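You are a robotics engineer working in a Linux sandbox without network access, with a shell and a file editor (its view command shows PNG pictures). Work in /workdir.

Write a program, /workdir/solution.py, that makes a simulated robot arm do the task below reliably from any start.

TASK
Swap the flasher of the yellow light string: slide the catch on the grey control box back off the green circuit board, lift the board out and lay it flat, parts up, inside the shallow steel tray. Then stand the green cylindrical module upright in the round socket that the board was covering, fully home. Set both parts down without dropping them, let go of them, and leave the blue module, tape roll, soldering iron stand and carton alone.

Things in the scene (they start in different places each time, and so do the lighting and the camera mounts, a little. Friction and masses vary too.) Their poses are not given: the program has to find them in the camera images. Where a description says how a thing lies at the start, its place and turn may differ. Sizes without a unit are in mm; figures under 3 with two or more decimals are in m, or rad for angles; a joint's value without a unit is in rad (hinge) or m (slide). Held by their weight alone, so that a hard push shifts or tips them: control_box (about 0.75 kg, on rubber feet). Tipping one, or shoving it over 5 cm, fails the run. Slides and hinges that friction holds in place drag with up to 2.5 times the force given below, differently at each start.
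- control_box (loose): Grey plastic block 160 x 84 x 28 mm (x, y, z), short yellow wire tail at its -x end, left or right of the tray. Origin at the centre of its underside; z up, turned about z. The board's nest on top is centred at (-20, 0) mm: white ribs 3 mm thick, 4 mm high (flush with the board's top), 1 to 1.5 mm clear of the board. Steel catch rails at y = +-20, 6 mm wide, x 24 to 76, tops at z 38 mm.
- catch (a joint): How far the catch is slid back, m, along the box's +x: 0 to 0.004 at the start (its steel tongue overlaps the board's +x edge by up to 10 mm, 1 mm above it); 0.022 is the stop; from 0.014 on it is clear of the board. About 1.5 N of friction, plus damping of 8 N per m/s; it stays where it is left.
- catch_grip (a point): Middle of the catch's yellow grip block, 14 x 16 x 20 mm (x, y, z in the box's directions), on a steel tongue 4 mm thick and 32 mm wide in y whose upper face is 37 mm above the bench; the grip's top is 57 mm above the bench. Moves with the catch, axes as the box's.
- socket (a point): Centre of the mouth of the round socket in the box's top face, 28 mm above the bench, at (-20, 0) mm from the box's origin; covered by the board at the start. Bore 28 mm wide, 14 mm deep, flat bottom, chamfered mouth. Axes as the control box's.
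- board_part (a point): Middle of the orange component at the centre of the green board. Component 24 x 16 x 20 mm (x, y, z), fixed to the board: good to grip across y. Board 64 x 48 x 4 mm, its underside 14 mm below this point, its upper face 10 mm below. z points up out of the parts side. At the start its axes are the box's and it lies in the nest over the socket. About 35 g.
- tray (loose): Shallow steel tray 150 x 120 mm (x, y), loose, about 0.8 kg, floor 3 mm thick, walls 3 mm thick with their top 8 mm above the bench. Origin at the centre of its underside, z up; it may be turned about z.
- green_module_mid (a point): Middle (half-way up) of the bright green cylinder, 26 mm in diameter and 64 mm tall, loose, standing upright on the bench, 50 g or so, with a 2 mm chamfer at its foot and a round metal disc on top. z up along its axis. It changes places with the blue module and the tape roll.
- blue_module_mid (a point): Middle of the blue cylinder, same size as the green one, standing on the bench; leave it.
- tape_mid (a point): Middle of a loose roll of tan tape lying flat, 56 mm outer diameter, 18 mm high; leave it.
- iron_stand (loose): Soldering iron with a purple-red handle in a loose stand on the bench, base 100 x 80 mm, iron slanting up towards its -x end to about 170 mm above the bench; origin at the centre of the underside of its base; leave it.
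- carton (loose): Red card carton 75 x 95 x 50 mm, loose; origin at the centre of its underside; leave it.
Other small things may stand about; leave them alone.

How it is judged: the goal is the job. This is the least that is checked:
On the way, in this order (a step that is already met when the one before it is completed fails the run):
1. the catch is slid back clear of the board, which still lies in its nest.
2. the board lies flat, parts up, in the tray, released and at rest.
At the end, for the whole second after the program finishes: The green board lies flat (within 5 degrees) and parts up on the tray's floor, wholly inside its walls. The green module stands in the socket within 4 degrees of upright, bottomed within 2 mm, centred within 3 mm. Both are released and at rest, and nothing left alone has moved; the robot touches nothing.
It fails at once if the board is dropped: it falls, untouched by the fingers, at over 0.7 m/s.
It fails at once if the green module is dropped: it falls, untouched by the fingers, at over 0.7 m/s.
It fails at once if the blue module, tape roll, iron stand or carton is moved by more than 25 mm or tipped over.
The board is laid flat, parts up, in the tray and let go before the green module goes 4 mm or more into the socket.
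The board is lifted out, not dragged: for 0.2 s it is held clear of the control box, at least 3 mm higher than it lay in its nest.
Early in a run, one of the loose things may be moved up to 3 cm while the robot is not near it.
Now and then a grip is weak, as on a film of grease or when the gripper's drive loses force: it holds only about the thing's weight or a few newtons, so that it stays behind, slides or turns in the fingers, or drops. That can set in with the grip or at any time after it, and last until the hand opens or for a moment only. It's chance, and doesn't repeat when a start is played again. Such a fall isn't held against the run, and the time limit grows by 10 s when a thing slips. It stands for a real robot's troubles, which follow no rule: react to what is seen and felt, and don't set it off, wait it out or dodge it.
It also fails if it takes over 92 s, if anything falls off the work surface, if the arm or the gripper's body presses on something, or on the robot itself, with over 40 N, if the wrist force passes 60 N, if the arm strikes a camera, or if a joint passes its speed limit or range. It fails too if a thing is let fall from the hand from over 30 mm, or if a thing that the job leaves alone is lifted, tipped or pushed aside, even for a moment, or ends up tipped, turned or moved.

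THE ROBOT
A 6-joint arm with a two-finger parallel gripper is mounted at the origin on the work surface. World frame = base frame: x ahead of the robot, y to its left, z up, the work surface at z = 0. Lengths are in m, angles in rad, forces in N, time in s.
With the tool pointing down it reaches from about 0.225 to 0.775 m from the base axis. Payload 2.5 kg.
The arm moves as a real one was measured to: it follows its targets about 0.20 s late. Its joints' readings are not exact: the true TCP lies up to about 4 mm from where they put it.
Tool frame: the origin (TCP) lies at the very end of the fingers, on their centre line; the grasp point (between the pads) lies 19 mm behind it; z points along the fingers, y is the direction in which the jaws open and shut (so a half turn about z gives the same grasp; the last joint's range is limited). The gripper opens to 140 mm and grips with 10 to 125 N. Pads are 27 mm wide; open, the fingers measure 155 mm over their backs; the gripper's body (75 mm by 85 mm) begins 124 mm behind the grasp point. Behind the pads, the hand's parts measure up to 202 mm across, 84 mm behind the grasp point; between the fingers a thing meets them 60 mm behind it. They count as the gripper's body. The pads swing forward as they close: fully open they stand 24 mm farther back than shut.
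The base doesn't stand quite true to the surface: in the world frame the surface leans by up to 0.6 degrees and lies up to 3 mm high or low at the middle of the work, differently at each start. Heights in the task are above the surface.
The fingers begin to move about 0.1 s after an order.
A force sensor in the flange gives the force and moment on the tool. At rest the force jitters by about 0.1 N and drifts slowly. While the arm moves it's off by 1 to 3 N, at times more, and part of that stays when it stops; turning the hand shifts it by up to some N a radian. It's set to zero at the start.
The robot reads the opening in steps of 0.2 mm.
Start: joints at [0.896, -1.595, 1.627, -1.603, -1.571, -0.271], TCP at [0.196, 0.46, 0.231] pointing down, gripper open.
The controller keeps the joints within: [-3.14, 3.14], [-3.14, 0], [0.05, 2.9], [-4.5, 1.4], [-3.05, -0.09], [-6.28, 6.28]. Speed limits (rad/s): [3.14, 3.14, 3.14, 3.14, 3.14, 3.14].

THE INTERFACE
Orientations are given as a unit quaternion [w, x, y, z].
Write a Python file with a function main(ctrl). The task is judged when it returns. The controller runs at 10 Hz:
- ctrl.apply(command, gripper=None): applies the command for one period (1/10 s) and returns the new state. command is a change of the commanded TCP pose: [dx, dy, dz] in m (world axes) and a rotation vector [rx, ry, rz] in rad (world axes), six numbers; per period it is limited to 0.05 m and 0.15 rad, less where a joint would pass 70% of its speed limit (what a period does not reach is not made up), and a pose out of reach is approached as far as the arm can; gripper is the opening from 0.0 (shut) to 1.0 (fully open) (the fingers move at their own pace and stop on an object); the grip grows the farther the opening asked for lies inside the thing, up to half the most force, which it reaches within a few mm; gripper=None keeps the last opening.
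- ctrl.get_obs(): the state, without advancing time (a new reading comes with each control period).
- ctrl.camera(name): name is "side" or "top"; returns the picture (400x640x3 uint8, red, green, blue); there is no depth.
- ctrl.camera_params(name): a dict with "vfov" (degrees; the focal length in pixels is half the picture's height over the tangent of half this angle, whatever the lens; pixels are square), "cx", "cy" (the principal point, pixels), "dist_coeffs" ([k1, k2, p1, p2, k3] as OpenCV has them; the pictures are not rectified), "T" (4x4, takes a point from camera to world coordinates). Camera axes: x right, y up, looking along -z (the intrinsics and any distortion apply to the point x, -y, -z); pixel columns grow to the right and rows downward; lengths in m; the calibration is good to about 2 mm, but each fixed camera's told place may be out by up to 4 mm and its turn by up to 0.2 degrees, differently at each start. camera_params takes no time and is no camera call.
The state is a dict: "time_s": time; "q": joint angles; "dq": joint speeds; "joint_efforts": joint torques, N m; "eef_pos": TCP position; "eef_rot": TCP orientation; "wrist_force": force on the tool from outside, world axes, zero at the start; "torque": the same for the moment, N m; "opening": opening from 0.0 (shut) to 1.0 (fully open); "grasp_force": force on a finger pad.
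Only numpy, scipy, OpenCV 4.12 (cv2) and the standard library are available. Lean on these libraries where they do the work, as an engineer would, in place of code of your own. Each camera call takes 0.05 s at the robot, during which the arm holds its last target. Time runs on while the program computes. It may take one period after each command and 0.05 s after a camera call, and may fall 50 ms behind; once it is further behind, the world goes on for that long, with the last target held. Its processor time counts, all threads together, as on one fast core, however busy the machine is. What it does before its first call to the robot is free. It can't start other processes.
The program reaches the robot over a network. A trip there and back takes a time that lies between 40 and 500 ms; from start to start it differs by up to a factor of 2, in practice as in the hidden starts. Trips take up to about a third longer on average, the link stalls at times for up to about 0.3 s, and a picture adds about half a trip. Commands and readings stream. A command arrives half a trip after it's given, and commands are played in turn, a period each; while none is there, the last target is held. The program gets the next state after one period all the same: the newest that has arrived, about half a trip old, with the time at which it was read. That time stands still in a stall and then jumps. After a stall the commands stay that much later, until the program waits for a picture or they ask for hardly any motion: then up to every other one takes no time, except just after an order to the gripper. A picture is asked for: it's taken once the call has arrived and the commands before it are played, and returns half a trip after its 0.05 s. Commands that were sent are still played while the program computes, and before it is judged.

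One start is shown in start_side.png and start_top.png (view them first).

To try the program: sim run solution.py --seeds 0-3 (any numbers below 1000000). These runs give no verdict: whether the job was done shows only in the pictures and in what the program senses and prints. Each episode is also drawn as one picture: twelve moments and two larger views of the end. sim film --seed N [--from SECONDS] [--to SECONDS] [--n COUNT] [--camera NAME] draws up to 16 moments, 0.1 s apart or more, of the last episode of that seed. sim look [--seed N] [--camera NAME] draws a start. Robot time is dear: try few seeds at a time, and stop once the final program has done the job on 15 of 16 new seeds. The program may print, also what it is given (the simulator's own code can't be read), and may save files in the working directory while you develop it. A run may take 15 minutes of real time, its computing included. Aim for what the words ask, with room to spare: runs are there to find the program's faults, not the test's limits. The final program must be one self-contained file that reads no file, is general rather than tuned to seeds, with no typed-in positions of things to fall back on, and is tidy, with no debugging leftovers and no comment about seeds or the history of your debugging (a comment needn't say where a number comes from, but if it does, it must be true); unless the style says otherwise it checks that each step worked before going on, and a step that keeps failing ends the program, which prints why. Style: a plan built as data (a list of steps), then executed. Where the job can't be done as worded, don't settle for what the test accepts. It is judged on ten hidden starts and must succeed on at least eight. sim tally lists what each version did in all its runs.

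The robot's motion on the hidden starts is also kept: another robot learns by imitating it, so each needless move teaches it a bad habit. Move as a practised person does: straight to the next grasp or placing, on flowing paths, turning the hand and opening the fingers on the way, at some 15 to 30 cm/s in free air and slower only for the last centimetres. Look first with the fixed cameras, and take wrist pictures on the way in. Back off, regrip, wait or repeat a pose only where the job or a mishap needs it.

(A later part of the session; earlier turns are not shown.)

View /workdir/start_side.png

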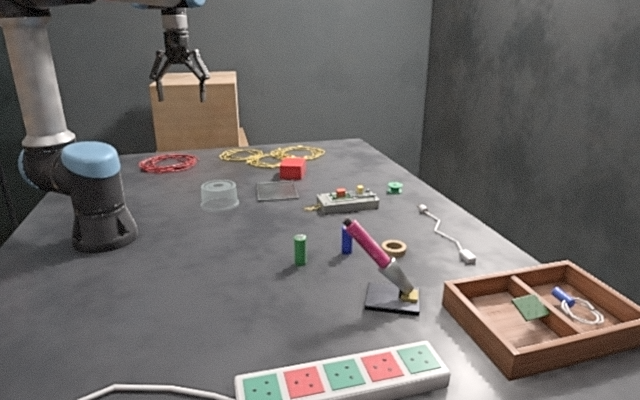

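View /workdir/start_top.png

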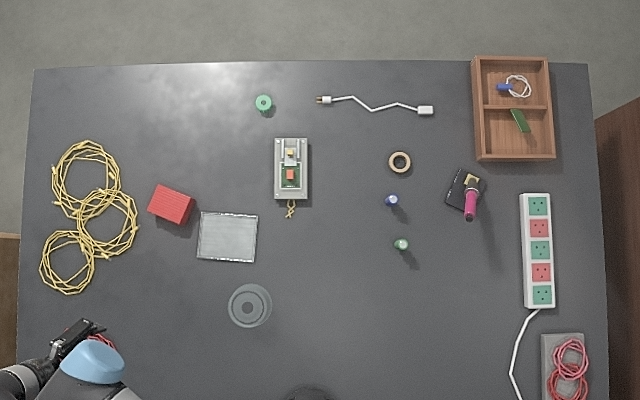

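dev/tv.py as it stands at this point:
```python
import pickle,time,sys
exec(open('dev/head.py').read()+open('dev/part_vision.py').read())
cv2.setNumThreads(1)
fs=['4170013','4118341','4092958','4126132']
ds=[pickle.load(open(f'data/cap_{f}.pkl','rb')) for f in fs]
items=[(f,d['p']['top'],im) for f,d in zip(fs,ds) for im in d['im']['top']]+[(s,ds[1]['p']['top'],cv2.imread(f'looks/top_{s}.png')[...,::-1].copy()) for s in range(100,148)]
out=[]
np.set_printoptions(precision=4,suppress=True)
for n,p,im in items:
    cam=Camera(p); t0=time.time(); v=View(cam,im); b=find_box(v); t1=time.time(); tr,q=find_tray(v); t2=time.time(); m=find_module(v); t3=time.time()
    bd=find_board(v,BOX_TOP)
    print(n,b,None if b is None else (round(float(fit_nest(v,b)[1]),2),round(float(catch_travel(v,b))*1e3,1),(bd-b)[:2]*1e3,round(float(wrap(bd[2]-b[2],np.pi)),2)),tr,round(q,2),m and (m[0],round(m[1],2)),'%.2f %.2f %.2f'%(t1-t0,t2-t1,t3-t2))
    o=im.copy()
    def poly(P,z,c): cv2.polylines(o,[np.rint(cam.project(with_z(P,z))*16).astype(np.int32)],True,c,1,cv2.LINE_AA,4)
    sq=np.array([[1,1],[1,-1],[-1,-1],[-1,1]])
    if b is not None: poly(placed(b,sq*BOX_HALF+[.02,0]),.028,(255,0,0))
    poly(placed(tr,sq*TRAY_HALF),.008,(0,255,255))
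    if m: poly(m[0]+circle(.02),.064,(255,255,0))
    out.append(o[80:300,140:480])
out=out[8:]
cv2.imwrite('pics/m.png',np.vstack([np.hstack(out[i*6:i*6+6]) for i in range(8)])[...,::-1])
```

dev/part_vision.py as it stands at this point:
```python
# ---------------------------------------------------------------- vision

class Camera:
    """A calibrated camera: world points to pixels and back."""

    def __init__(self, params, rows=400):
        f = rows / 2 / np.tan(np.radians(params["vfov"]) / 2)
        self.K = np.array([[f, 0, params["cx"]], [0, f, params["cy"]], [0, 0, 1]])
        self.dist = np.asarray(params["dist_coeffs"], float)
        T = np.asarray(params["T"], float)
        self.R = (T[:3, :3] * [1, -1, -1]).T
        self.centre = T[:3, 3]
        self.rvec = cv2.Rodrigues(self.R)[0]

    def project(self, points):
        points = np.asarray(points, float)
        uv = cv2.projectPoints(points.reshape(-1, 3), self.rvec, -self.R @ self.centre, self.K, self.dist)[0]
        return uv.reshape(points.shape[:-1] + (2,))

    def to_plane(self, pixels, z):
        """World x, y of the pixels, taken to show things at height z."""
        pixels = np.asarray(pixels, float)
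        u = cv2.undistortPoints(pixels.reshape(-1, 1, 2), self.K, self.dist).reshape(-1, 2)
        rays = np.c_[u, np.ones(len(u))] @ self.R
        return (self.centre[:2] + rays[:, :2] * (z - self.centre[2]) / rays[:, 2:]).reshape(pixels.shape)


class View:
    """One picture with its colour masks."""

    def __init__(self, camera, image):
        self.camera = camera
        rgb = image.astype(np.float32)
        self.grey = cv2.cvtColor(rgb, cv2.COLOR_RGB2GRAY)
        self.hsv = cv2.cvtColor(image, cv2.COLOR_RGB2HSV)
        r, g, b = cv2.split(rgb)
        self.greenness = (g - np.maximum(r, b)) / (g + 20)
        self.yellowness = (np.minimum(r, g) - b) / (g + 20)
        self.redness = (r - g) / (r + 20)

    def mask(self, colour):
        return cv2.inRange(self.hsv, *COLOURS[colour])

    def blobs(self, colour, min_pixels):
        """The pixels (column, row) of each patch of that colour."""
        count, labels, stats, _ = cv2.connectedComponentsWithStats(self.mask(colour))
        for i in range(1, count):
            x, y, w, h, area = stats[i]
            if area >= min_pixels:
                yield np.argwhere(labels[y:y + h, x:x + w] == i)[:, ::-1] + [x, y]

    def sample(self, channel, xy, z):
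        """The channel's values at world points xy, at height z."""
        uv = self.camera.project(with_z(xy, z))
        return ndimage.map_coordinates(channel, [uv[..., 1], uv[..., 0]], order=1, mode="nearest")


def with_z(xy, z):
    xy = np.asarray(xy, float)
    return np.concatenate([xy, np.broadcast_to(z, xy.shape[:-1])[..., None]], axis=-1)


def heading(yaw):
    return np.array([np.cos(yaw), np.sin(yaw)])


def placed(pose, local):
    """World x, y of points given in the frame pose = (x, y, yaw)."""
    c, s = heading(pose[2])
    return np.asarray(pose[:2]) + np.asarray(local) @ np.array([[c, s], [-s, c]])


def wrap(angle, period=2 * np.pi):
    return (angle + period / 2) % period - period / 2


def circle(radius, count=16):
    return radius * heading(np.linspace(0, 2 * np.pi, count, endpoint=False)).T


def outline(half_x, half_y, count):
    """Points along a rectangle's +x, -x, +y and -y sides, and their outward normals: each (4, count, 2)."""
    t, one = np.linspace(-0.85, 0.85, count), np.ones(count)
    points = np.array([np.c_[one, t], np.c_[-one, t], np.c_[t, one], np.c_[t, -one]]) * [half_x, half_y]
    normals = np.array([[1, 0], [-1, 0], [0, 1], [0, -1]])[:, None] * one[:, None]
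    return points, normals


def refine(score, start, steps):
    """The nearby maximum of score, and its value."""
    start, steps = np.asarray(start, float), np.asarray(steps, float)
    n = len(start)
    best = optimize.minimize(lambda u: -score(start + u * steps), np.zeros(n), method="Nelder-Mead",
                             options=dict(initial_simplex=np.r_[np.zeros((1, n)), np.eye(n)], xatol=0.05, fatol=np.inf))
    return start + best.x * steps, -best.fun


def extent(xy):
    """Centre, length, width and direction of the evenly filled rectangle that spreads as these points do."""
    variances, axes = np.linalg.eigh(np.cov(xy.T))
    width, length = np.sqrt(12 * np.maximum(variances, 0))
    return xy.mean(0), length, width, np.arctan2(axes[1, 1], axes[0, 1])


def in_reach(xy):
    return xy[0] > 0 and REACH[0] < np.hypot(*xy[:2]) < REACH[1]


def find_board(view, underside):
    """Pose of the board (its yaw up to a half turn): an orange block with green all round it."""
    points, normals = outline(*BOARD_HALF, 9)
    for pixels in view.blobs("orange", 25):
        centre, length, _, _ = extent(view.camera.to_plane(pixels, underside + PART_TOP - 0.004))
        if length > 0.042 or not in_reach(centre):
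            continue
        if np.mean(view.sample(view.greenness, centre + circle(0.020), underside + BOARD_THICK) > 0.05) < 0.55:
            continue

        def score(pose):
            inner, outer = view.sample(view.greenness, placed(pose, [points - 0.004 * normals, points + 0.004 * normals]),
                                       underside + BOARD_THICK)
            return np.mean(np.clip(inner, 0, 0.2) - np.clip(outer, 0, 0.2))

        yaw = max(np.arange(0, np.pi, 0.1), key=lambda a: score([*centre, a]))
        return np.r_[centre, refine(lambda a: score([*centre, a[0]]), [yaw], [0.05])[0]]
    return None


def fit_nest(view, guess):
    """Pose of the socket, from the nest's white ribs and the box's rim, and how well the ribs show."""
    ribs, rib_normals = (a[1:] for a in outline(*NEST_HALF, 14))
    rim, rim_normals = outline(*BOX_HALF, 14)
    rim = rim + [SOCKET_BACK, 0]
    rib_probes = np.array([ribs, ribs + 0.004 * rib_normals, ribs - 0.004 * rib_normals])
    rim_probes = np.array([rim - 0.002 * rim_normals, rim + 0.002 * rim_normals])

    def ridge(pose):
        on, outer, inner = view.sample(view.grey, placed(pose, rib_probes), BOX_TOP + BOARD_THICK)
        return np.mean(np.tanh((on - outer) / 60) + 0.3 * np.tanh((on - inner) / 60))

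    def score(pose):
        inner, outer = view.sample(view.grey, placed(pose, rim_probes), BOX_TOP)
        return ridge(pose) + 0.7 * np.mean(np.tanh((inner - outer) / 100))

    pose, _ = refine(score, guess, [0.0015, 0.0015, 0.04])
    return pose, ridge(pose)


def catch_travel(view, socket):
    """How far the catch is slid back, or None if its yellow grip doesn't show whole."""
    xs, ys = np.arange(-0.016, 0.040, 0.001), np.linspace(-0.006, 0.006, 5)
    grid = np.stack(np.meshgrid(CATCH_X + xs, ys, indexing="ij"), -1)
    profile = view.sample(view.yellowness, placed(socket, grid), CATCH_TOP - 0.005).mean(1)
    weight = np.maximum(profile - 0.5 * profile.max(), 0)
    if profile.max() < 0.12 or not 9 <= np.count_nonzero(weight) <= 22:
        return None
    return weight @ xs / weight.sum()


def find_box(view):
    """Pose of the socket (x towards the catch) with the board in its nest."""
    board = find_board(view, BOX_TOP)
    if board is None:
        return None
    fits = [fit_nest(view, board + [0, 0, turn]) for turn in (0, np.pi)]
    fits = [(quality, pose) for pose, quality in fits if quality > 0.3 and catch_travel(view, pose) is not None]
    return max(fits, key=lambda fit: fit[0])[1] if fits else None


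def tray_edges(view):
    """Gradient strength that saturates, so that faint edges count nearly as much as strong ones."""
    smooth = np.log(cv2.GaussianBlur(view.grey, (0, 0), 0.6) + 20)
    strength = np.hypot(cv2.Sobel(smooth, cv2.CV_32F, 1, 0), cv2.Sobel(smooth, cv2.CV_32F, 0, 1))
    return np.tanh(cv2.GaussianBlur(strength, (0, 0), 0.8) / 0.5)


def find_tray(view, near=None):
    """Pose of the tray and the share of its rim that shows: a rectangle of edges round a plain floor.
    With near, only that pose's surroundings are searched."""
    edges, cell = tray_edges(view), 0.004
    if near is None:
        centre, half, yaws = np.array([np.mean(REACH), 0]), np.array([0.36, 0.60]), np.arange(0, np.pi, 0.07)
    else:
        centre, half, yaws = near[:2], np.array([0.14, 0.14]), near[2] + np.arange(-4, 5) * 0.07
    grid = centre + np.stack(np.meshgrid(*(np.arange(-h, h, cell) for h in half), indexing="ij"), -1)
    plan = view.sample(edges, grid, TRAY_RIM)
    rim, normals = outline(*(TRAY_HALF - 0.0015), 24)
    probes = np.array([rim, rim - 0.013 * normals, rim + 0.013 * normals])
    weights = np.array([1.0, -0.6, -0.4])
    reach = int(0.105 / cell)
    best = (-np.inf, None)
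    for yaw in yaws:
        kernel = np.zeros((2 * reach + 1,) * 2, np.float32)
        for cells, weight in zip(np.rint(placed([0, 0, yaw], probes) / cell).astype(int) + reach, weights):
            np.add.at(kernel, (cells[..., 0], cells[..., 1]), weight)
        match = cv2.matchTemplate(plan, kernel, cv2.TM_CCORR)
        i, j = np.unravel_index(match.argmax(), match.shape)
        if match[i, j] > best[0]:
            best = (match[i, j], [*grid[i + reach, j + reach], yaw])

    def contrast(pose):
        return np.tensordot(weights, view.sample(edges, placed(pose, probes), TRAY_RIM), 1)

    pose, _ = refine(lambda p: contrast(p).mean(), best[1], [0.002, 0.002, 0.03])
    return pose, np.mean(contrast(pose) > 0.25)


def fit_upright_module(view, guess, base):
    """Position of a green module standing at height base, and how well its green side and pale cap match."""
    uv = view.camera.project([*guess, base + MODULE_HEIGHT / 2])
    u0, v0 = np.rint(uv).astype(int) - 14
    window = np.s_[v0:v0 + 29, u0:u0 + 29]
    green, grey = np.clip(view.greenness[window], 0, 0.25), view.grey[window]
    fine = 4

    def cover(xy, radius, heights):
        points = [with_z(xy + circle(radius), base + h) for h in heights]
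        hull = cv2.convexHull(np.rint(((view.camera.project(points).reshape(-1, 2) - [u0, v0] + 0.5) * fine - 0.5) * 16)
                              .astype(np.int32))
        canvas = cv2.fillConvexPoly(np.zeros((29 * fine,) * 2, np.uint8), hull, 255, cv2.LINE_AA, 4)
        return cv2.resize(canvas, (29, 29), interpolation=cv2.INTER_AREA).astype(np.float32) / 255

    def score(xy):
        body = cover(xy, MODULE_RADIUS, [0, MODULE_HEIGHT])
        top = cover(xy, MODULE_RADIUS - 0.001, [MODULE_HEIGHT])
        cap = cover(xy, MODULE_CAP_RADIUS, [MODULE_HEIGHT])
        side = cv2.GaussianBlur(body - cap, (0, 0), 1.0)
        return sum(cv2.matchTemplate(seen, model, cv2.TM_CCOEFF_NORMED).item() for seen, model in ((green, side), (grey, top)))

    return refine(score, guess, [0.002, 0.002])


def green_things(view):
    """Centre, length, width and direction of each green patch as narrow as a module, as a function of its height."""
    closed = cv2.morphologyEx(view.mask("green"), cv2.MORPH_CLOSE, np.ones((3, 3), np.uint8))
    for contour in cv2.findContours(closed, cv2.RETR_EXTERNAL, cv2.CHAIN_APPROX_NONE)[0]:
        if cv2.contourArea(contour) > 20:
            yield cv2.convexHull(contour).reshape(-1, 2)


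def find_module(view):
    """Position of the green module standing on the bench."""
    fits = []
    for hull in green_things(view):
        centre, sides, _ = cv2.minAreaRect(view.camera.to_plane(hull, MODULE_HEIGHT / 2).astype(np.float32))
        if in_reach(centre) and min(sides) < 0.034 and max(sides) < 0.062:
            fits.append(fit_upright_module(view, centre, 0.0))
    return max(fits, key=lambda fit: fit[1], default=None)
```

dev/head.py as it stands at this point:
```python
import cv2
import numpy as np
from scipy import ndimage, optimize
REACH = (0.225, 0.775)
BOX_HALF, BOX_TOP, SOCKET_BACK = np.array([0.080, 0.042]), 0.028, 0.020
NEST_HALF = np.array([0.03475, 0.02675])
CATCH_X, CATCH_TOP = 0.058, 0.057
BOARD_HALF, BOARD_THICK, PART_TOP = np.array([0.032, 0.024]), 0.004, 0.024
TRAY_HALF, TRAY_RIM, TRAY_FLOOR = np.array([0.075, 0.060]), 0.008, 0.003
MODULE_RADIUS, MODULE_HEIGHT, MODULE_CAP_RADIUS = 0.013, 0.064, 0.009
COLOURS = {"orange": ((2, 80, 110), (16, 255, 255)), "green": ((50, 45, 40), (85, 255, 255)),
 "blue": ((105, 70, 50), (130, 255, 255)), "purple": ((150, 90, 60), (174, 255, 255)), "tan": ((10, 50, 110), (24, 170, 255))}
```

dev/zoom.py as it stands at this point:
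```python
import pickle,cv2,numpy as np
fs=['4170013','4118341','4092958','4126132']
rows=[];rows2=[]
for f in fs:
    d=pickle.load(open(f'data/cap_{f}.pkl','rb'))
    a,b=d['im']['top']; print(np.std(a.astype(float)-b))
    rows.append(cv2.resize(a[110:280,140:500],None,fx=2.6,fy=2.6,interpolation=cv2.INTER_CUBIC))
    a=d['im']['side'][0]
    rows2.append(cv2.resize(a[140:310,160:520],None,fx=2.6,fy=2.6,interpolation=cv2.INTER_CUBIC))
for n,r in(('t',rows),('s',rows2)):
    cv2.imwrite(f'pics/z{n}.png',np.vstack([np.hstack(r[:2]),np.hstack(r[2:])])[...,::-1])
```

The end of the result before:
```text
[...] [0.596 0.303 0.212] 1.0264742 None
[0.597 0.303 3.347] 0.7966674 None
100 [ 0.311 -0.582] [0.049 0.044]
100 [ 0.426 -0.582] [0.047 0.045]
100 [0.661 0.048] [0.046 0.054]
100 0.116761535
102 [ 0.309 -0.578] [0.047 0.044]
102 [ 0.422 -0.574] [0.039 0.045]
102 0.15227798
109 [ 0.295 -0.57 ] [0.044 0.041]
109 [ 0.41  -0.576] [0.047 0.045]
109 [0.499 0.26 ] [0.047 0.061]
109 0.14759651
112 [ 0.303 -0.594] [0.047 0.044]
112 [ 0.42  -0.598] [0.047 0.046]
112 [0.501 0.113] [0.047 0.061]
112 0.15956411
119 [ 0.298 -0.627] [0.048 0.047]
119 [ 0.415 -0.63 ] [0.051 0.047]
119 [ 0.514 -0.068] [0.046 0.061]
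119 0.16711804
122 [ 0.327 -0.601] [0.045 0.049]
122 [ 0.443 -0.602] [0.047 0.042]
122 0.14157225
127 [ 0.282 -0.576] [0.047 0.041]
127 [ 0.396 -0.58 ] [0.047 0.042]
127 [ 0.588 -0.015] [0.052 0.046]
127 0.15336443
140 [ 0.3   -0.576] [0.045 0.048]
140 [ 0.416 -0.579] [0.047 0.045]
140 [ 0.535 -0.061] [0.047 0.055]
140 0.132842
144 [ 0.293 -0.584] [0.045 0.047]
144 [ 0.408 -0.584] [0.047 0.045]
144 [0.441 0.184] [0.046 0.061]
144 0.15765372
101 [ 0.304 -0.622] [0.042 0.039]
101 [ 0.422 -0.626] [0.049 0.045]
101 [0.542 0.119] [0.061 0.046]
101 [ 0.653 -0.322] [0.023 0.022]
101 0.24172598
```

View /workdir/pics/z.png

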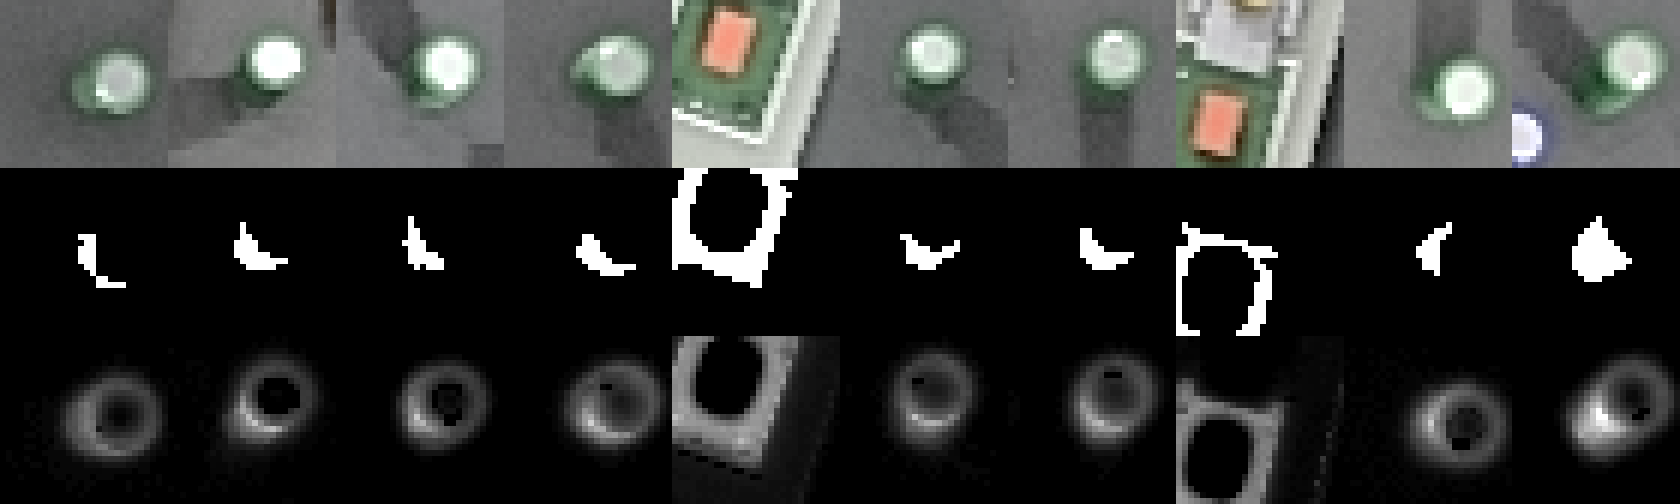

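```bash
cd /workdir; python3 - <<'E'
s=open('dev/part_vision.py').read()
a=s.index('class View:'); b=s.index('def with_z')
s=s[:a]+'''class View:
    """One picture, white-balanced on the grey bench, as brightness and colour channels."""

    def __init__(self, camera, image):
        self.camera = camera
        bench = image[100:300:4, 120:520:4].reshape(-1, 3) + 1.0
        rgb = (image / np.median(bench / bench.mean(1, keepdims=True), axis=0)).astype(np.float32)
        r, g, b = cv2.split(rgb)
        self.hsv = cv2.cvtColor(cv2.convertScaleAbs(rgb), cv2.COLOR_RGB2HSV)
        self.grey = cv2.cvtColor(rgb, cv2.COLOR_RGB2GRAY)
        self.green = g - np.maximum(r, b)
        self.yellow = np.minimum(r, g) - b

    def blobs(self, colour, min_pixels):
        """The pixels (column, row) of each patch of that colour."""
        if colour == "green":
            mask = (cv2.GaussianBlur(self.green, (0, 0), 0.7) > 6).astype(np.uint8)
        else:
            mask = cv2.inRange(self.hsv, *HSV_RANGES[colour])
        count, labels, stats, _ = cv2.connectedComponentsWithStats(mask)
        for i in range(1, count):
            x, y, w, h, area = stats[i]
            if area >= min_pixels:
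                yield np.argwhere(labels[y:y + h, x:x + w] == i)[:, ::-1] + [x, y]

    def sample(self, channel, xy, z):
        """The channel's values at world points xy, at height z."""
        uv = self.camera.project(with_z(xy, z))
        return ndimage.map_coordinates(channel, [uv[..., 1], uv[..., 0]], order=1, mode="nearest")


class Patch:
    """A small square of a view round a world point, to compare with drawn shapes."""

    def __init__(self, view, point, half):
        self.camera, self.size = view.camera, 2 * half + 1
        self.corner = np.rint(view.camera.project(point)).astype(int) - half

    def crop(self, channel):
        return cv2.getRectSubPix(channel, (self.size,) * 2, tuple(self.corner + (self.size - 1) / 2))

    def prism(self, footprint, heights):
        """How much of each pixel a convex footprint covers, drawn out between the heights."""
        fine, shift = 4, 4
        uv = self.camera.project([with_z(footprint, z) for z in heights]).reshape(-1, 2) - self.corner
        hull = cv2.convexHull(np.rint(((uv + 0.5) * fine - 0.5) * 2 ** shift).astype(np.int32))
        canvas = cv2.fillConvexPoly(np.zeros((self.size * fine,) * 2, np.uint8), hull, 255, cv2.LINE_AA, shift)
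        return cv2.resize(canvas, (self.size,) * 2, interpolation=cv2.INTER_AREA).astype(np.float32) / 255

    def likeness(self, channel, shapes, blur):
        """Correlation of the channel with the best-fitting positive mix of the shapes."""
        seen = self.crop(channel).ravel().astype(float)
        drawn = np.array([cv2.GaussianBlur(shape, (0, 0), blur).ravel() for shape in shapes], float).T
        seen, drawn = seen - seen.mean(), drawn - drawn.mean(0)
        return np.sqrt(max(0, 1 - optimize.nnls(drawn, seen)[1] ** 2 / (seen @ seen + 1e-9)))


'''+s[b:]
a=s.index('def catch_travel'); b=s.index('def find_box')
s=s[:a]+'''def catch_travel(view, socket):
    """How far the catch is slid back, or None if its yellow grip doesn't show whole."""
    patch = Patch(view, [*placed(socket, [CATCH_X + 0.011, 0]), CATCH_TOP], 11)

    def score(travel):
        grip = placed(socket, CORNERS * CATCH_HALF + [CATCH_X + travel, 0])
        top = patch.prism(grip, [CATCH_TOP])
        return patch.likeness(view.yellow, [top, patch.prism(grip, [TONGUE_TOP, CATCH_TOP])], COLOUR_BLUR)

    travel, quality = refine(lambda t: score(t[0]), [max(np.arange(0, 0.025, 0.004), key=score)], [0.002])
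    DBG.append(quality)
    return travel[0] if quality > 0.8 and patch.crop(view.yellow).max() > 25 else None


'''+s[b:]
a=s.index('def fit_upright_module')
s=s[:a]+'''def fit_upright_module(view, guess, base):
    """Position of a green module standing at height base, and how well its green side and pale cap match."""
    patch = Patch(view, [*guess, base + MODULE_HEIGHT / 2], 12)
    top = base + MODULE_HEIGHT

    def score(xy):
        body = patch.prism(xy + circle(MODULE_RADIUS), [base, top])
        face = patch.prism(xy + circle(MODULE_RADIUS), [top])
        cap = patch.prism(xy + circle(MODULE_CAP_RADIUS), [top])
        return (patch.likeness(view.green, [body - face, face - cap], COLOUR_BLUR)
                + patch.likeness(view.grey, [cap, face], 0.5)) / 2

    return refine(score, guess, [0.002, 0.002])


def green_things(view, z):
    """Centre, width, length and direction of each green patch within reach, taken to be at height z."""
    for pixels in view.blobs("green", 30):
        centre, sides, degrees = cv2.minAreaRect(view.camera.to_plane(pixels, z).astype(np.float32))
        if in_reach(centre):
            yield np.array(centre), min(sides), max(sides), np.radians(degrees + 90 * (sides[1] > sides[0]))


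def find_module(view):
    """Position of the green module standing on the bench."""
    fits = [fit_upright_module(view, centre, 0.0)
            for centre, width, length, _ in green_things(view, MODULE_HEIGHT / 2) if 0.018 < width < 0.040 and length < 0.070]
    return max(fits, key=lambda fit: fit[1], default=None)
'''
s=s.replace('view.greenness, centre + circle(0.020), underside + BOARD_THICK) > 0.05','view.green, centre + circle(0.020), underside + BOARD_THICK) > 6')
s=s.replace('view.greenness','view.green').replace('np.clip(inner, 0, 0.2) - np.clip(outer, 0, 0.2)','np.clip(inner, 0, 20) - np.clip(outer, 0, 20)')
open('dev/part_vision.py','w').write(s)
h=open('dev/head.py').read().replace('COLOURS','HSV_RANGES').replace('0.058','0.055').replace('0.064, 0.009','0.064, 0.010')
h+='DBG=[]\nCOLOUR_BLUR=1.2\nTONGUE_TOP=.037\nCATCH_HALF=np.array([.007,.008])\nCORNERS=np.array([[1,1],[1,-1],[-1,-1],[-1,1]])\n'
open('dev/head.py','w').write(h)
t=open('dev/tv.py').read()
t=t[:t.index("    print(n,b")]+"    print(n,None if b is None else '%.1f %.2f'%(catch_travel(v,b)*1e3,DBG[-1]),m and '%s %.2f'%m,[(round(w*1e3),round(l*1e3)) for c,w,l,a in green_things(v,.032)],'%.2f %.2f %.2f'%(t1-t0,t2-t1,t3-t2))\n"
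open('dev/tv.py','w').write(t)
E
python3 dev/tv.py
```

```text
4170013 3.7 0.99 [ 0.5284 -0.2688] 0.94 [(53, 66), (36, 44), (49, 58), (53, 57)] 0.04 0.06 0.01
4170013 3.6 0.98 [ 0.5284 -0.2688] 0.94 [(53, 66), (36, 44), (49, 58), (54, 57)] 0.04 0.05 0.01
4118341 3.0 0.98 [ 0.5915 -0.2973] 0.95 [(53, 67), (36, 54), (50, 61), (56, 62)] 0.04 0.05 0.01
4118341 3.0 0.98 [ 0.5916 -0.2973] 0.95 [(53, 66), (36, 53), (50, 61), (56, 62)] 0.04 0.05 0.01
4092958 2.3 0.98 [ 0.604  -0.3243] 0.90 [(34, 55), (52, 65), (50, 57), (50, 56)] 0.04 0.05 0.01
4092958 2.3 0.98 [ 0.6041 -0.3243] 0.91 [(34, 54), (52, 65), (50, 59), (50, 56)] 0.03 0.05 0.01
4126132 3.0 0.94 [ 0.5206 -0.2326] 0.90 [(51, 65), (34, 44), (50, 58), (55, 58)] 0.04 0.05 0.01
4126132 2.9 0.95 [ 0.5204 -0.2326] 0.90 [(51, 64), (34, 44), (50, 59), (54, 58)] 0.04 0.05 0.01
100 2.8 0.99 [ 0.4719 -0.173 ] 0.96 [(54, 65), (34, 39), (52, 59), (54, 60)] 0.04 0.05 0.01
101 4.9 0.99 [ 0.6566 -0.3312] 0.90 [(35, 52), (55, 68), (50, 60), (52, 56)] 0.03 0.05 0.01
102 0.1 0.98 [ 0.5906 -0.1704] 0.88 [(33, 39), (51, 62), (50, 58), (52, 58)] 0.04 0.05 0.01
103 3.3 0.98 [ 0.707  -0.2016] 0.95 [(37, 51), (53, 65), (50, 57), (52, 58)] 0.04 0.05 0.01
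104 1.8 0.98 [ 0.4813 -0.2002] 0.91 [(52, 66), (34, 42), (50, 56), (49, 55)] 0.04 0.05 0.01
105 3.8 0.99 [ 0.57   -0.2838] 0.92 [(52, 66), (37, 45), (53, 60), (55, 58)] 0.04 0.05 0.01
106 0.0 0.98 [ 0.4591 -0.1944] 0.94 [(50, 61), (34, 42), (50, 59), (54, 59)] 0.04 0.05 0.01
107 -0.4 0.97 [ 0.6436 -0.1998] 0.92 [(37, 49), (52, 64), (50, 58), (52, 55)] 0.04 0.05 0.01
108 2.0 0.98 [ 0.3594 -0.3359] 0.95 [(54, 67), (50, 59), (33, 50), (54, 58)] 0.04 0.05 0.01
109 3.0 0.98 [ 0.5506 -0.13  ] 0.92 [(35, 41), (54, 67), (51, 55), (52, 55)] 0.04 0.05 0.01
110 4.4 0.98 [ 0.6961 -0.1488] 0.92 [(37, 44), (50, 65), (50, 59), (54, 58)] 0.04 0.05 0.01
111 2.6 0.98 [ 0.4512 -0.2654] 0.90 [(53, 67), (34, 42), (47, 51), (47, 50)] 0.03 0.05 0.01
112 0.1 0.99 [ 0.5244 -0.1935] 0.92 [(35, 42), (53, 62), (50, 59), (52, 58)] 0.03 0.05 0.01
113 3.0 0.98 [ 0.3865 -0.2477] 0.92 [(53, 64), (47, 57), (36, 41), (55, 58)] 0.04 0.05 0.01
114 2.4 0.98 [ 0.4573 -0.2512] 0.91 [(54, 63), (36, 44), (53, 59), (52, 56)] 0.04 0.05 0.01
115 3.3 0.97 [ 0.5344 -0.3227] 0.93 [(54, 65), (36, 49), (53, 60), (55, 59)] 0.04 0.05 0.01
116 4.4 0.99 [ 0.6594 -0.1808] 0.94 [(35, 48), (55, 68), (53, 60), (55, 59)] 0.04 0.05 0.01
117 0.4 0.98 [ 0.6054 -0.2034] 0.89 [(54, 66), (37, 45), (50, 59), (52, 58)] 0.04 0.05 0.01
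118 3.5 0.98 [ 0.6895 -0.2679] 0.92 [(34, 54), (55, 68), (53, 65), (55, 64)] 0.04 0.05 0.01
119 3.8 0.96 [ 0.4509 -0.179 ] 0.87 [(54, 65), (33, 39), (53, 59), (55, 59)] 0.03 0.05 0.01
120 0.8 0.99 [ 0.5452 -0.1999] 0.93 [(37, 40), (53, 64), (50, 58), (52, 55)] 0.04 0.05 0.01
121 0.4 0.99 [ 0.492  -0.2779] 0.93 [(52, 63), (36, 45), (50, 58), (53, 59)] 0.03 0.05 0.01
122 2.5 0.96 [ 0.6906 -0.1054] 0.92 [(34, 38), (50, 64), (50, 56), (52, 57)] 0.04 0.05 0.01
123 2.9 0.98 [ 0.444  -0.3244] 0.93 [(34, 50), (52, 64), (50, 58), (52, 55)] 0.04 0.05 0.01
124 2.0 0.99 [ 0.5828 -0.2422] 0.87 [(52, 65), (35, 40), (50, 56), (52, 56)] 0.03 0.05 0.01
125 2.7 0.99 [ 0.4952 -0.3315] 0.93 [(52, 65), (35, 51), (50, 58), (52, 56)] 0.04 0.05 0.01
126 1.6 0.95 [ 0.6909 -0.1794] 0.89 [(34, 46), (51, 63), (50, 59), (52, 56)] 0.04 0.05 0.01
127 2.5 0.96 [ 0.5521 -0.118 ] 0.91 [(54, 66), (37, 37), (50, 58), (52, 58)] 0.04 0.05 0.01
128 2.6 0.98 [ 0.6232 -0.1668] 0.92 [(37, 40), (50, 56), (51, 63), (52, 53)] 0.04 0.05 0.01
129 1.7 0.97 [ 0.5436 -0.2331] 0.89 [(54, 67), (37, 40), (53, 59), (52, 56)] 0.04 0.05 0.01
130 0.4 0.98 [ 0.5083 -0.2818] 0.90 [(52, 65), (51, 59), (34, 48), (47, 56), (52, 55)] 0.03 0.05 0.01
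131 2.8 0.99 [ 0.6647 -0.3053] 0.91 [(35, 54), (54, 66), (53, 60), (52, 59)] 0.04 0.05 0.01
132 1.4 0.94 [ 0.485 -0.311] 0.94 [(51, 64), (36, 48), (53, 59), (52, 58)] 0.04 0.05 0.01
133 3.3 0.97 [ 0.573  -0.2719] 0.89 [(33, 47), (50, 63), (50, 59), (52, 56)] 0.04 0.05 0.01
134 2.0 0.98 [ 0.5501 -0.2722] 0.87 [(52, 67), (37, 43), (47, 53), (52, 55)] 0.04 0.05 0.01
135 1.5 0.98 [ 0.4337 -0.2877] 0.95 [(52, 67), (34, 47), (50, 59), (52, 58)] 0.04 0.05 0.01
136 3.8 0.99 [ 0.5574 -0.2891] 0.91 [(53, 65), (39, 47), (50, 57), (52, 53)] 0.04 0.05 0.01
137 1.2 0.97 [ 0.465  -0.3324] 0.92 [(52, 63), (34, 45), (50, 59), (52, 56)] 0.03 0.05 0.01
138 2.7 0.97 [ 0.4276 -0.2235] 0.93 [(51, 65), (50, 56), (33, 42), (52, 58)] 0.04 0.06 0.01
139 2.5 0.97 [ 0.5432 -0.214 ] 0.93 [(34, 42), (54, 65), (50, 59), (52, 58)] 0.04 0.05 0.01
140 4.1 0.95 [ 0.4301 -0.1081] 0.94 [(53, 66), (50, 58), (35, 36), (52, 55)] 0.04 0.05 0.01
141 3.1 0.97 [ 0.586  -0.1876] 0.93 [(53, 67), (39, 40), (50, 61), (52, 59)] 0.03 0.05 0.01
142 3.8 0.96 [ 0.3565 -0.3107] 0.95 [(53, 70), (50, 59), (36, 50), (55, 59)] 0.04 0.06 0.01
143 2.7 0.98 [ 0.6292 -0.355 ] 0.87 [(35, 50), (54, 66), (51, 59), (52, 59)] 0.04 0.05 0.01
144 1.8 0.98 [ 0.4242 -0.2232] 0.93 [(53, 66), (33, 42), (50, 60), (52, 58)] 0.04 0.05 0.01
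145 5.6 0.98 [ 0.6291 -0.1983] 0.94 [(35, 49), (53, 66), (50, 61), (55, 61)] 0.04 0.05 0.01
146 2.4 0.98 [ 0.6415 -0.265 ] 0.92 [(33, 50), (52, 65), (50, 58), (52, 58)] 0.04 0.05 0.01
147 0.0 0.98 [ 0.4468 -0.1739] 0.92 [(50, 64), (34, 36), (50, 56), (52, 58)] 0.04 0.05 0.01
```

```bash
cd /workdir; sed -i 's/width < 0.040 and/width < 0.044 and/' dev/part_vision.py; cat > dev/t3.py <<'E'
import pickle
exec(open('dev/head.py').read()+open('dev/part_vision.py').read())
np.set_printoptions(precision=4,suppress=True,linewidth=200)
def ends(v):
    px=max(v.blobs('purple',30),key=len).astype(float); c,l,w,a=extent(px); d=heading(a); d=d*np.sign(d[1])
    return c-d*l/2,c+d*l/2
for f in ['4170013','4118341','4092958','4126132']:
    d=pickle.load(open(f'data/cap_{f}.pkl','rb')); T=View(Camera(d['p']['top']),d['im']['top'][0]); S=View(Camera(d['p']['side']),d['im']['side'][0])
    for a,b in zip(ends(T),ends(S)[::-1]):
        z=min(np.arange(0,.2,.001),key=lambda z:np.linalg.norm(T.camera.to_plane(a,z)-S.camera.to_plane(b,z))); print(T.camera.to_plane(a,z),z,end=' | ')
    print()
cam=T.camera
for s in range(100,148):
    v=View(cam,cv2.imread(f'looks/top_{s}.png')[...,::-1].copy())
    r=[]
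    for c in('purple','blue','tan'):
        r.append([(len(p),int(extent(cam.to_plane(p,.03))[1]*1e3),int(extent(cam.to_plane(p,.03))[2]*1e3)) for p in v.blobs(c,12) if np.linalg.norm(cam.to_plane(p,.03).mean(0)-find_module(v)[0])<.33])
    print(s,r)
E
python3 dev/t3.py
cat > dev/part_arm.py <<'E'
# ---------------------------------------------------------------- motion

def pointing_down(yaw):
    """The hand's orientation with the fingers down and the jaws across the direction yaw."""
    return Rotation.from_euler("xz", [np.pi, yaw])


def smoothstep(u):
    u = np.clip(u, 0, 1)
    return u * u * (3 - 2 * u)


def rounded_path(corners, radius):
    """Points, about a millimetre apart, along the corners' polygon with each corner rounded off."""
    corners = np.array(corners)
    corners = corners[np.r_[True, np.linalg.norm(np.diff(corners, axis=0), axis=1) > 1e-5]]
    points, t = [corners[0]], np.linspace(0, 1, 60)[:, None]
    for a, b, c in zip(corners, corners[1:], corners[2:]):
        enter = b + (a - b) * min(0.5, radius / np.linalg.norm(a - b))
        leave = b + (c - b) * min(0.5, radius / np.linalg.norm(c - b))
        points.extend((1 - t) ** 2 * enter + 2 * t * (1 - t) * b + t ** 2 * leave)
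    points = np.array(points + [corners[-1]])
    s = np.r_[0, np.cumsum(np.linalg.norm(np.diff(points, axis=0), axis=1))]
    even = np.linspace(0, s[-1], int(s[-1] / 0.001) + 4)
    return np.array([np.interp(even, s, axis) for axis in points.T]).T, even
E
cat > dev/exp1_main.py <<'E'
import pickle
from scipy.spatial.transform import Rotation
def main(ctrl):
    cam=Camera(ctrl.camera_params('top')); L=[]; ims=[]
    def pic(n):
        im=ctrl.camera(n); ims.append((n,ctrl.get_obs(),im)); return im
    v=View(cam,pic('top')); pic('side'); box=find_box(v); tray,_=find_tray(v); mod=find_module(v)[0]; c0=catch_travel(v,box)
    o=ctrl.get_obs(); st={'p':o['eef_pos'].copy(),'r':Rotation.from_quat(o['eef_rot'],scalar_first=True),'g':.14,'tag':''}
    def step(p=None,r=None,g=None):
        p=st['p'] if p is None else np.array(p); r=st['r'] if r is None else r
        o=ctrl.apply(np.r_[p-st['p'],(r*st['r'].inv()).as_rotvec()],None if g is None else g/.14); st['p']=p; st['r']=r
        if g is not None: st['g']=g
        L.append((st['tag'],p,st['g'],o)); return o
    def go(pts,yaw,g=None,v=.2):
        P,s=rounded_path([st['p']]+pts,.04); n=int(s[-1]/v*15)+4; r0=st['r']; d=(pointing_down(yaw)*r0.inv()).as_rotvec()
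        for i in range(1,n+1):
            u=smoothstep(i/n); step([np.interp(u*s[-1],s,a) for a in P.T],Rotation.from_rotvec(d*smoothstep(1.3*i/n))*r0,g if i==1 else None)
    def wait(n):
        for i in range(n): step()
    def close(a,b,d):
        for g in np.arange(a,b,-d): step(g=g)
    def down(z,F,dz=.0008):
        f0=step()['wrist_force']
        while st['p'][2]>z:
            if (step(st['p']-[0,0,dz])['wrist_force']-f0)[2]>F: break
    try:
        y=wrap(box[2]); c=placed(box,[CATCH_X+c0,0]); s=box[:2]
        st['tag']='go'; go([[*c,.11],[*c,.07]],y,.04); wait(4); pic('top'); pic('side'); go([[*c,.046]],y); wait(5)
        st['tag']='close'; close(.04,.011,.001); wait(4); pic('side')
        st['tag']='slide'; c=c+heading(y)*.0175; go([[*c,.046]],y,v=.03); wait(4)
        st['tag']='open'; step(g=.04); wait(4)
        st['tag']='toboard'; go([[*c,.075],[*s,.075],[*s,.041]],y); wait(4); pic('top'); pic('side')
        st['tag']='close2'; close(.03,.011,.001); wait(4)
        st['tag']='carry'; t=tray[:2]; go([[*s,.08],[*t,.08],[*t,.023]],y); wait(4); pic('top')
        st['tag']='down'; down(.008,4); wait(6)
        st['tag']='open2'; step(g=.05); wait(4)
        st['tag']='tomod'; go([[*t,.11],[*mod,.11],[*mod,.038]],y); wait(4); pic('top'); pic('side')
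        st['tag']='close3'; close(.04,.021,.002); wait(4)
        st['tag']='carry2'; go([[*mod,.13],[*s,.13],[*s,.075]],y); wait(5); pic('top'); pic('side')
        st['tag']='ins'; down(.044,6); wait(6)
        st['tag']='open3'; step(g=.06); wait(4); go([[*s,.12],[s[0]-.1,s[1]+.15,.15]],y); wait(3); pic('top'); pic('side')
    finally:
        pickle.dump((L,ims,box,tray,mod,{n:ctrl.camera_params(n) for n in('top','side')}),open('/workdir/data/exp1.pkl','wb'))
E
cat dev/head.py dev/part_vision.py dev/part_arm.py dev/exp1_main.py > dev/exp1.py; sim run dev/exp1.py --seeds 2
```

```text
[ 0.5885 -0.3401] 0.074 | [ 0.5165 -0.3588] 0.148 | 
[ 0.6066 -0.3898] 0.069 | [ 0.5393 -0.3743] 0.147 | 
[ 0.5057 -0.414 ] 0.07200000000000001 | [ 0.4348 -0.3932] 0.146 | 
[ 0.5848 -0.393 ] 0.07 | [ 0.5091 -0.3793] 0.146 | 
100 [[(186, 59, 22)], [(38, 20, 14)], [(34, 32, 26), (52, 38, 19), (24, 30, 11), (48, 27, 14), (29, 25, 12)]]
101 [[(294, 81, 25)], [(73, 36, 16), (59, 23, 19)], [(6775, 318, 216), (47, 29, 14), (31, 47, 29)]]
102 [[(211, 66, 21)], [(25, 22, 11)], [(28, 32, 19), (37, 25, 13)]]
103 [[(205, 60, 24)], [(29, 21, 10)], [(62, 28, 16), (21, 27, 9)]]
104 [[(308, 83, 25)], [(48, 23, 17)], [(57, 31, 17), (23, 26, 7), (18, 31, 10), (31, 32, 19), (48, 28, 14)]]
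105 [[(373, 85, 30)], [(40, 27, 12)], [(32, 15, 14), (38, 33, 26), (73, 32, 19), (56, 36, 17), (178, 57, 55)]]
106 [[(405, 90, 30)], [(53, 35, 18)], [(129, 62, 44), (52, 35, 13), (73, 33, 20)]]
107 [[(173, 54, 23)], [(27, 23, 11)], [(27, 15, 13), (33, 27, 10), (49, 31, 28), (103, 66, 36), (49, 29, 12)]]
108 [[(339, 79, 29)], [(58, 33, 19)], [(81, 33, 18), (152, 55, 54)]]
109 [[(285, 80, 24)], [(35, 22, 12)], [(119, 64, 45), (51, 25, 17)]]
110 [[(278, 85, 23)], [(37, 22, 15)], [(31, 26, 13), (12, 18, 6), (28, 42, 16), (16, 16, 13)]]
111 [[(250, 75, 22)], [(37, 21, 12)], [(24, 36, 10), (12, 29, 8), (42, 33, 12)]]
112 [[(364, 82, 30)], [(51, 23, 18)], [(108, 58, 48), (74, 34, 18), (41, 19, 15), (30, 34, 19)]]
113 [[(245, 72, 23)], [(38, 25, 13)], [(110, 63, 39), (81, 30, 19), (33, 20, 15), (51, 30, 25), (60, 30, 18)]]
114 [[(327, 72, 30)], [(53, 33, 17)], [(54, 39, 14), (58, 42, 17), (61, 32, 19)]]
115 [[(318, 75, 28)], [(57, 23, 19)], [(84, 31, 20), (115, 57, 52)]]
116 [[], [(31, 20, 13)], [(51, 19, 17), (79, 30, 19), (45, 36, 24), (42, 25, 14), (22, 43, 15), (24, 32, 11)]]
117 [[(255, 66, 26)], [(50, 23, 16)], [(45, 19, 16), (21, 31, 8), (53, 27, 19), (56, 39, 13), (28, 45, 14), (12, 25, 8), (16, 23, 6)]]
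118 [[(256, 65, 26)], [(78, 32, 21)], [(40, 28, 11), (108, 62, 45)]]
119 [[(332, 87, 26)], [(36, 23, 13)], [(129, 64, 46), (78, 35, 20), (37, 18, 17), (41, 34, 24), (60, 35, 15)]]
120 [[(267, 75, 24)], [(45, 24, 16)], [(55, 31, 17), (48, 19, 17), (44, 33, 23), (67, 32, 17), (74, 52, 43)]]
121 [[(299, 70, 28)], [(42, 30, 12)], [(17, 35, 13), (24, 27, 8), (62, 27, 19)]]
122 [[(331, 84, 27)], [(32, 22, 11)], [(67, 30, 18), (30, 29, 10)]]
123 [[(362, 85, 28)], [(60, 23, 19)], [(68, 28, 19), (135, 58, 46)]]
124 [[(312, 85, 26)], [(37, 26, 13)], [(28, 19, 11)]]
125 [[(337, 88, 25)], [(38, 23, 15)], [(147, 64, 45), (36, 34, 23), (70, 34, 21), (51, 31, 15)]]
126 [[(307, 75, 28)], [(41, 25, 13)], [(31, 15, 14), (57, 29, 17), (37, 31, 24), (19, 44, 16), (18, 33, 11), (48, 34, 12)]]
127 [[(295, 72, 28)], [(36, 25, 14)], [(27, 14, 12), (49, 28, 17), (30, 32, 20), (42, 27, 12), (17, 23, 6), (49, 59, 26)]]
128 [[(229, 69, 23)], [(29, 22, 11)], [(115, 66, 40), (46, 29, 15)]]
129 [[(229, 66, 23)], [(45, 24, 16)], [(12, 14, 7), (50, 18, 18), (44, 30, 16), (39, 34, 22), (55, 50, 23), (47, 41, 15), (60, 39, 18)]]
130 [[(315, 76, 28)], [(39, 28, 13)], [(59, 46, 17), (61, 43, 17), (56, 31, 18)]]
131 [[(280, 77, 25)], [(61, 34, 14), (41, 22, 14)], [(6453, 313, 208), (55, 32, 16), (23, 49, 22)]]
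132 [[(276, 69, 27)], [(50, 26, 15)], [(33, 28, 10), (38, 28, 14), (42, 27, 11)]]
133 [[(296, 72, 28)], [], [(67, 37, 19), (66, 42, 20), (73, 44, 20), (43, 18, 15), (45, 36, 24), (59, 32, 16)]]
134 [[(231, 69, 23)], [(38, 22, 14)], [(38, 25, 15), (29, 38, 15)]]
135 [[(253, 70, 25)], [(69, 26, 19)], [(70, 33, 19), (196, 60, 50)]]
136 [[(246, 71, 23)], [(63, 34, 19)], [(36, 18, 16), (42, 32, 12), (78, 31, 19), (46, 32, 23), (49, 34, 27), (38, 27, 11)]]
137 [[(244, 66, 25)], [(57, 23, 19)], [(29, 28, 16), (21, 29, 10), (44, 29, 20)]]
138 [[(219, 61, 24)], [(26, 21, 12)], [(27, 42, 11), (27, 23, 12), (68, 29, 18), (28, 31, 21), (37, 27, 12)]]
139 [[(257, 60, 29)], [(20, 20, 9)], [(56, 26, 21), (34, 37, 11), (18, 24, 10)]]
140 [[(377, 89, 28)], [(54, 31, 16)], [(25, 47, 15), (18, 28, 6), (72, 32, 19), (39, 16, 16), (32, 33, 20), (49, 28, 15)]]
141 [[(286, 74, 26)], [(63, 31, 26)], [(49, 19, 17), (35, 34, 22), (55, 30, 13), (46, 28, 14), (160, 57, 52)]]
142 [[(294, 75, 27)], [(46, 23, 16)], []]
143 [[(225, 68, 23)], [(28, 40, 8), (21, 31, 5), (46, 22, 16)], [(5220, 316, 212), (39, 34, 23)]]
144 [[(281, 79, 24)], [(36, 20, 13)], [(77, 29, 20), (19, 32, 8)]]
145 [[(270, 74, 25)], [(33, 23, 13)], [(69, 35, 17), (125, 59, 46), (35, 32, 24)]]
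146 [[(395, 86, 30)], [(71, 34, 15), (36, 24, 13)], [(5805, 281, 231), (78, 31, 19), (123, 62, 43), (16, 30, 8), (12, 23, 6), (52, 37, 14)]]
147 [[(256, 74, 23)], [(68, 24, 23)], [(27, 39, 12), (16, 18, 12), (56, 31, 16)]]
seed 2: stopped at 25.88 s: the force at the wrist passed 60 N (25.88 s, 0.11 s of it while the program computed)
  peaks (forces smoothed over 0.04 s; joint_speed as a share of its limit): {'wrist_N': 61.37, 'joint_speed': 0.14}
seed 2 drawn, picture: /workdir/pics/film_5_2.png
1 run
```

View /workdir/pics/film_5_2.png

```bash
cd /workdir; ls data; cat > dev/show1.py <<'E'
import pickle,numpy as np,cv2
np.set_printoptions(precision=1,suppress=True,linewidth=200,floatmode='fixed')
L,ims,box,tray,mod,par=pickle.load(open('data/exp1.pkl','rb'))
for i,(tag,p,g,o) in enumerate(L):
    if tag in('go','carry','tomod','carry2') and i%3: continue
    print(tag,'%.2f'%o['time_s'],p*1e3,(o['eef_pos']-p)*1e3,'g %.1f %.1f'%(g*1e3,o['opening']*140),'gf %.1f'%o['grasp_force'],o['wrist_force'],o['torque']*100)
I=[im for n,o,im in ims[2:]]
I+= [I[0]*0]*(-len(I)%3)
cv2.imwrite('pics/z.png',np.vstack([np.hstack(I[i:i+3]) for i in range(0,len(I),3)])[...,::-1])
E
python3 dev/show1.py
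```

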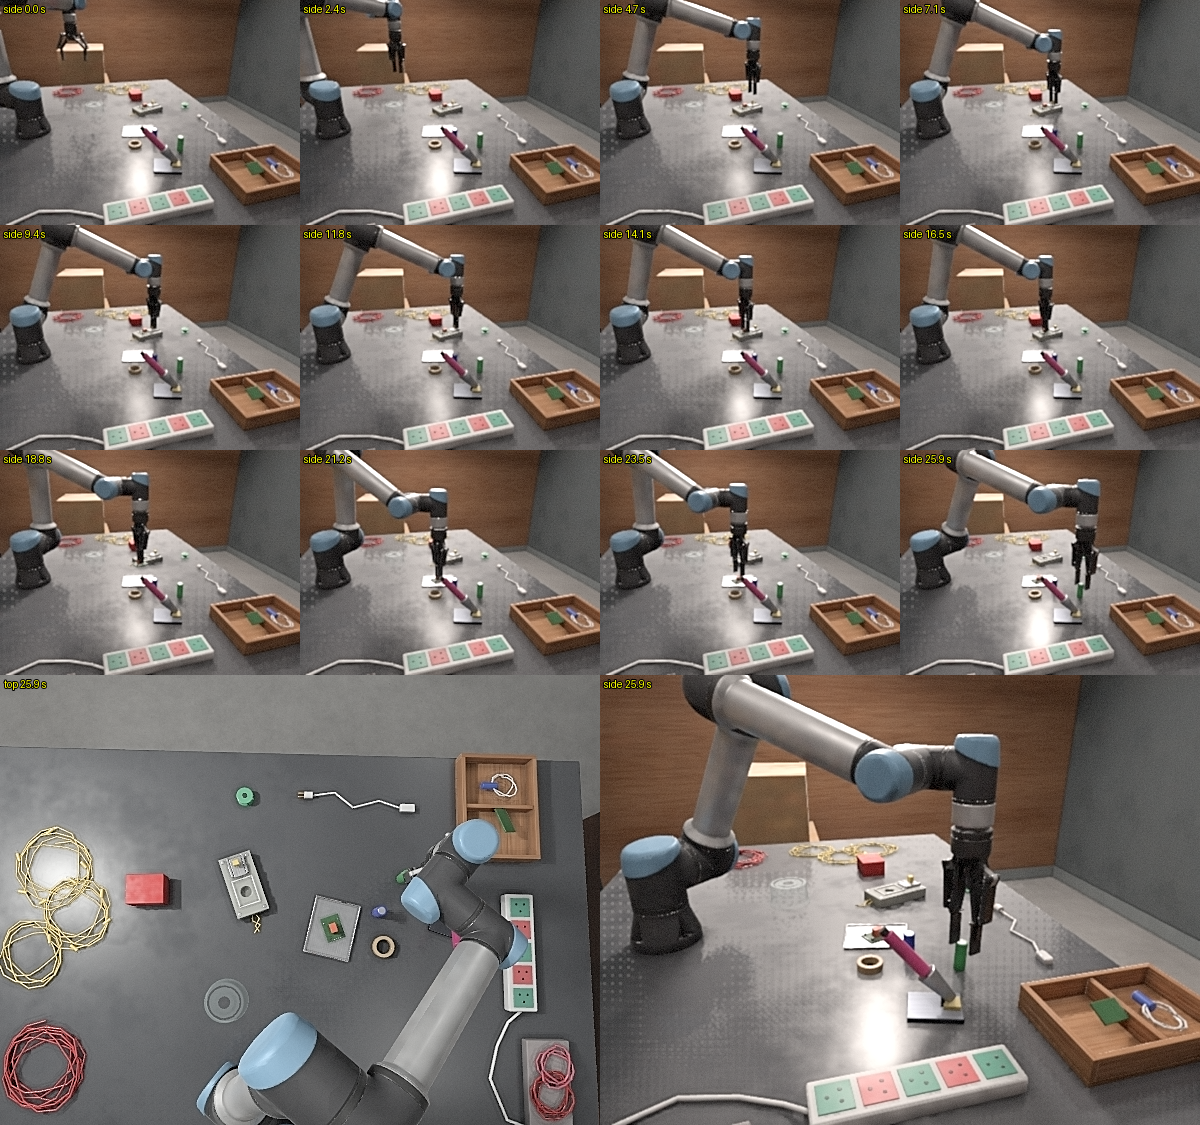

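```text
cap_4092958.pkl
cap_4118341.pkl
cap_4126132.pkl
cap_4170013.pkl
Traceback (most recent call last):
  File "/workdir/dev/show1.py", line 3, in <module>
    L,ims,box,tray,mod,par=pickle.load(open('data/exp1.pkl','rb'))
                                       ~~~~^^^^^^^^^^^^^^^^^^^^^^
FileNotFoundError: [Errno 2] No such file or directory: 'data/exp1.pkl'
```

```bash
cd /workdir; sim film --seed 2 --from 0 --to 25.9 --n 12 --camera top
```

```text
picture: /workdir/pics/part_0_2.png
```

View /workdir/pics/part_0_2.png

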